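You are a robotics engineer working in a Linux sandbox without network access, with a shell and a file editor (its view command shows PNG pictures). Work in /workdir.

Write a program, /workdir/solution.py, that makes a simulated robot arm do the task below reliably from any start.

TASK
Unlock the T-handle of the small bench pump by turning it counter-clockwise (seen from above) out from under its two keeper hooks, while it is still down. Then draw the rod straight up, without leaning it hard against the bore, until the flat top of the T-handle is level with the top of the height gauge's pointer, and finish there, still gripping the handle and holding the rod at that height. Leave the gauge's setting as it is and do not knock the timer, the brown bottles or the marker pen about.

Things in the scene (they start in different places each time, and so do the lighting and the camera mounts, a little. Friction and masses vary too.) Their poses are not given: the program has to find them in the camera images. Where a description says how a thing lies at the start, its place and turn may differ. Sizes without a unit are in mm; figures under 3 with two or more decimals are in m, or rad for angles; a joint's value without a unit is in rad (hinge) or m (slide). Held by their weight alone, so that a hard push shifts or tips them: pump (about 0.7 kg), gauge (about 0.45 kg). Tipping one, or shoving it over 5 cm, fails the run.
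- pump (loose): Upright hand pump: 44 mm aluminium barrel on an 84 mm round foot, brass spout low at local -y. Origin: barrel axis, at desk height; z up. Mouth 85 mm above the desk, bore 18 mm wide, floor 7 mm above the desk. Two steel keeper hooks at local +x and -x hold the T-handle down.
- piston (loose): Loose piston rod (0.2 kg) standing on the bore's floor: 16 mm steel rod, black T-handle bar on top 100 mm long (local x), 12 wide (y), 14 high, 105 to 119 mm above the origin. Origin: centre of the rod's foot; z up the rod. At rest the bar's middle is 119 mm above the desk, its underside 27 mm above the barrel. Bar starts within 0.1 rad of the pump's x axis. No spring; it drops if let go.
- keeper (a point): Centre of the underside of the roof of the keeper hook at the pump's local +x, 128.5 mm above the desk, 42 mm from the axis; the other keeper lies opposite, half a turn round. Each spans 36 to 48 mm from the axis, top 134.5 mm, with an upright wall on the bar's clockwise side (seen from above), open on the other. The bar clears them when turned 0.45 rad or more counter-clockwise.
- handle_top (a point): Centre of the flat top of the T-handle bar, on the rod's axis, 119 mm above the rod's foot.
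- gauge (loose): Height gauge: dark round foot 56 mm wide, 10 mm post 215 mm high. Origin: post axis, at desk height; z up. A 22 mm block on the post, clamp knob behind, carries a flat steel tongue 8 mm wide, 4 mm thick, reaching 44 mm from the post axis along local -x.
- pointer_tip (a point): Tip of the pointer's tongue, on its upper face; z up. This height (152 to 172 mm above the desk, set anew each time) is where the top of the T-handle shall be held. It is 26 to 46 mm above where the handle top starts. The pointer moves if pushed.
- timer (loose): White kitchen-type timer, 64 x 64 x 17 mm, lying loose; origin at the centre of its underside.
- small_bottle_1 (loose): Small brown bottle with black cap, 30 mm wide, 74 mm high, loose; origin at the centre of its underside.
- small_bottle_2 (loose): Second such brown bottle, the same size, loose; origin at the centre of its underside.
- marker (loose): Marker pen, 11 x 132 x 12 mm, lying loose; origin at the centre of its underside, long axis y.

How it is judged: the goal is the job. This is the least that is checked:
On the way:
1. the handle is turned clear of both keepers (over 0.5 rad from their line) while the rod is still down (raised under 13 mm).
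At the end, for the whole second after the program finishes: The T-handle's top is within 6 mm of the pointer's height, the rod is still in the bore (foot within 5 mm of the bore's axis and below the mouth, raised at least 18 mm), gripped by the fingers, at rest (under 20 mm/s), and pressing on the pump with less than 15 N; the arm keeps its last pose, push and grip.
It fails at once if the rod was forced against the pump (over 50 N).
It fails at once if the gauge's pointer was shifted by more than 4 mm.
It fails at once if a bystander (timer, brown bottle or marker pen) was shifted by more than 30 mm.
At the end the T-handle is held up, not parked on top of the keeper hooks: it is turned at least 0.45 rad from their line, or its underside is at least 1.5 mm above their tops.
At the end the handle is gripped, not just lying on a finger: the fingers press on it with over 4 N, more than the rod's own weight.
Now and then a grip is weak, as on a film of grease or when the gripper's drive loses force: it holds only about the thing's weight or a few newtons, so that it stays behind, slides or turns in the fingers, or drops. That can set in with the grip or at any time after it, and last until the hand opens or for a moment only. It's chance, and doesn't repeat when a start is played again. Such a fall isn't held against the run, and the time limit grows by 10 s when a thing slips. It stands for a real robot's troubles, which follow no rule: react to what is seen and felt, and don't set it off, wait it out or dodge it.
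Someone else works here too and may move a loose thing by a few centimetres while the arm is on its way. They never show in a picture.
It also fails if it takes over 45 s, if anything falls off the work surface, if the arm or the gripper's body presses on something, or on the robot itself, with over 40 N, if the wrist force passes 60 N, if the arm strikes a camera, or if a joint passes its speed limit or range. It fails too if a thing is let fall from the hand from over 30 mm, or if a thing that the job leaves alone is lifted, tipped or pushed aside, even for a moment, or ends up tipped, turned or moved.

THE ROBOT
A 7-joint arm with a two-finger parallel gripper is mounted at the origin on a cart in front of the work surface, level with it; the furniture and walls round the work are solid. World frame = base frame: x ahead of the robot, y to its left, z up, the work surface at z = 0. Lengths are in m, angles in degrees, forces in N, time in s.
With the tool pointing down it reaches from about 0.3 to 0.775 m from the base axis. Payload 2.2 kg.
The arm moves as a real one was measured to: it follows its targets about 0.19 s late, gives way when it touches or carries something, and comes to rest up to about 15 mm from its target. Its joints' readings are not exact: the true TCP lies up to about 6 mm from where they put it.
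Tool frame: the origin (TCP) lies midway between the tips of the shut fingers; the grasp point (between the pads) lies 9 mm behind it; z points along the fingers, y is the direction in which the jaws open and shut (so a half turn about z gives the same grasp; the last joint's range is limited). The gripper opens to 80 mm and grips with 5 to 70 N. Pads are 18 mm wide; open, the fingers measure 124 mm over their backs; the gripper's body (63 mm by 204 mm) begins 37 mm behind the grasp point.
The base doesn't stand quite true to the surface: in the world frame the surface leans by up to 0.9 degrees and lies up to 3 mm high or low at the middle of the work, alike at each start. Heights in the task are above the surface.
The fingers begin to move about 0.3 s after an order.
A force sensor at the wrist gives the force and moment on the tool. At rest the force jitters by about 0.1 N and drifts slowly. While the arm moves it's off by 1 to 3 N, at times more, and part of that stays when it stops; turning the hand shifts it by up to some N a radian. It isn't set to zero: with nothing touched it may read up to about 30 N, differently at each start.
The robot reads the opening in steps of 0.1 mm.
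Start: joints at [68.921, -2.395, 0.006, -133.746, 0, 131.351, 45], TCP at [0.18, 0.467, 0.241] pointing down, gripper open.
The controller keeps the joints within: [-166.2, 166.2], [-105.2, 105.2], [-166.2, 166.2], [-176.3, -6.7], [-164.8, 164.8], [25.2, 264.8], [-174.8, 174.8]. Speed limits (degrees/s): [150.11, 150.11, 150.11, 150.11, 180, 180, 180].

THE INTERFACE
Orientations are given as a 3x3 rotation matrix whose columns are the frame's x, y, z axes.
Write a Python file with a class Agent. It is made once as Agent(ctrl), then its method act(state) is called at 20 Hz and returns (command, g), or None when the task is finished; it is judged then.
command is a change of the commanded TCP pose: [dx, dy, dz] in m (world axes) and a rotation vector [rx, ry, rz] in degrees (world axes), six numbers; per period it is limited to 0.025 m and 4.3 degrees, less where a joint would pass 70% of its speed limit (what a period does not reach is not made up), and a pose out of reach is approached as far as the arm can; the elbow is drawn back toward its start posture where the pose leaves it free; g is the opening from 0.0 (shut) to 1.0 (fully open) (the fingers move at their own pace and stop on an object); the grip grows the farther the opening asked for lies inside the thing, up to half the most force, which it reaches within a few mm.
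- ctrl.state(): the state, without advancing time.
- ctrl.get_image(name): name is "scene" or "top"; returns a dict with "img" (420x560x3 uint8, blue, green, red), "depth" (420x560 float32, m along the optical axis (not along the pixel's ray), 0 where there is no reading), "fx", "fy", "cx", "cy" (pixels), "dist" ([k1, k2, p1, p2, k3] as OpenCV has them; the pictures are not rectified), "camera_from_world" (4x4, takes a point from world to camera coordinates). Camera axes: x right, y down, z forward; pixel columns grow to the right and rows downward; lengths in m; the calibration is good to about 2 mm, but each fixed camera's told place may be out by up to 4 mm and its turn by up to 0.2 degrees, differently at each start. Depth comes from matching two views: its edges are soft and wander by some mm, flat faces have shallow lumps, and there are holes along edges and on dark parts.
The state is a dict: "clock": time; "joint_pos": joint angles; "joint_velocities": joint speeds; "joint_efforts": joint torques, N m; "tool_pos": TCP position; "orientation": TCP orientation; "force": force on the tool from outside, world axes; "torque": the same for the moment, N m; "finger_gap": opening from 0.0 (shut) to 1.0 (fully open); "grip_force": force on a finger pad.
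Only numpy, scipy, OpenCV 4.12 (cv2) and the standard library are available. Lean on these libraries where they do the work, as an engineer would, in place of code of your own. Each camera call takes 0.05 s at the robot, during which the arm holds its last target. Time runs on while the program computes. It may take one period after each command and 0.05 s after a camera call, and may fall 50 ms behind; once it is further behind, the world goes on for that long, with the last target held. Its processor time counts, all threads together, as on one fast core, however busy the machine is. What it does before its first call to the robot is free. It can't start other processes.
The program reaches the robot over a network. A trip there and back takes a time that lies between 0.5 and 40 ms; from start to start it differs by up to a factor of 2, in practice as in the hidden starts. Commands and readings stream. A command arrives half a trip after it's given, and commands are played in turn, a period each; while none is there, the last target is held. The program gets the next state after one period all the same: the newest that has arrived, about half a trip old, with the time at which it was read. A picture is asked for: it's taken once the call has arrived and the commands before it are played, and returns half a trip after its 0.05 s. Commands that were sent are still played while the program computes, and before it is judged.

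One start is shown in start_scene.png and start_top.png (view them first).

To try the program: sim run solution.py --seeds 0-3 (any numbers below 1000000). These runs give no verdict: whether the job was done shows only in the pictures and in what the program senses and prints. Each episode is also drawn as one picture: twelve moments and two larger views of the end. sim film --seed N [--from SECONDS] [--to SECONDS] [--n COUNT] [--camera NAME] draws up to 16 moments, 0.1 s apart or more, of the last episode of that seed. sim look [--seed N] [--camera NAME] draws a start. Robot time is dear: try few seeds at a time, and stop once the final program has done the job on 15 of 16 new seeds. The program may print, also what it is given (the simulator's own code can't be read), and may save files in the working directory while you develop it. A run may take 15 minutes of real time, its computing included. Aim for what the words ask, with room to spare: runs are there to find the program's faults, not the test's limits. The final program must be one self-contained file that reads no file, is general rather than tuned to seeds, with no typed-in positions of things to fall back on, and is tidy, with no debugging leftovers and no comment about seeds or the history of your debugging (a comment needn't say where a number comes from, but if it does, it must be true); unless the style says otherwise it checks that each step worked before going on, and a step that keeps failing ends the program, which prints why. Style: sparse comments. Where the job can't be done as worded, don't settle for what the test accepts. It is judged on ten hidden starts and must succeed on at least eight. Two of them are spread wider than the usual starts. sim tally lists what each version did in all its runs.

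View /workdir/start_scene.png

View /workdir/start_top.png

```bash
cd /workdir; ls -la; sim --help; sim run --help; sim look --help; sim film --help; nproc; python3 -c "import matplotlib; print(matplotlib.__version__)"
```

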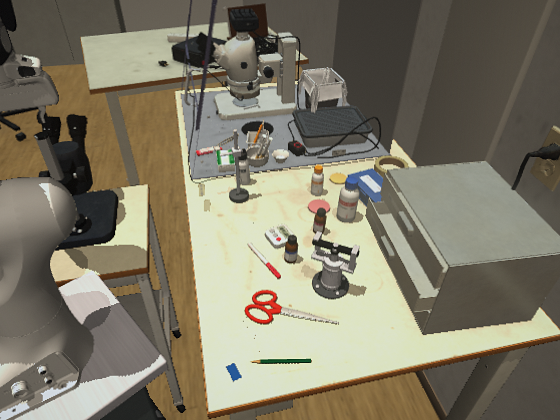

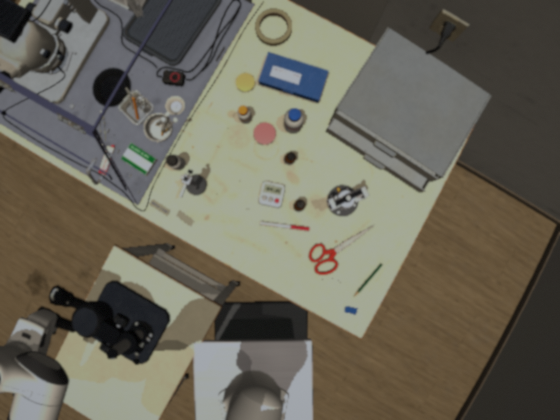

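```text
total 612
drwxr-xr-x  3 agent agent   4096 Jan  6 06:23 .
drwxr-xr-x 23 root  root    4096 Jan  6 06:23 ..
drwxr-xr-x  2 agent agent   4096 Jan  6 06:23 pics
-rw-r--r--  1 agent agent 329992 Jan  1  1970 start_scene.png
-rw-r--r--  1 agent agent 281325 Jan  1  1970 start_top.png
usage: sim [-h] {run,look,film,tally} ...

positional arguments:
  {run,look,film,tally}

options:
  -h, --help            show this help message and exit
usage: sim run [-h] [--seeds SEEDS] [--film] program

positional arguments:
  program

options:
  -h, --help     show this help message and exit
  --seeds SEEDS
  --film
usage: sim look [-h] [--seed SEED] [--camera CAMERA]

options:
  -h, --help       show this help message and exit
  --seed SEED
  --camera CAMERA
usage: sim film [-h] [--seed SEED] [--from START] [--to STOP] [--n N]
                [--camera CAMERA]

options:
  -h, --help       show this help message and exit
  --seed SEED
  --from START
  --to STOP
  --n N
  --camera CAMERA
4
Traceback (most recent call last):
  File "<string>", line 1, in <module>
    import matplotlib; print(matplotlib.__version__)
    ^^^^^^^^^^^^^^^^^
ModuleNotFoundError: No module named 'matplotlib'
```

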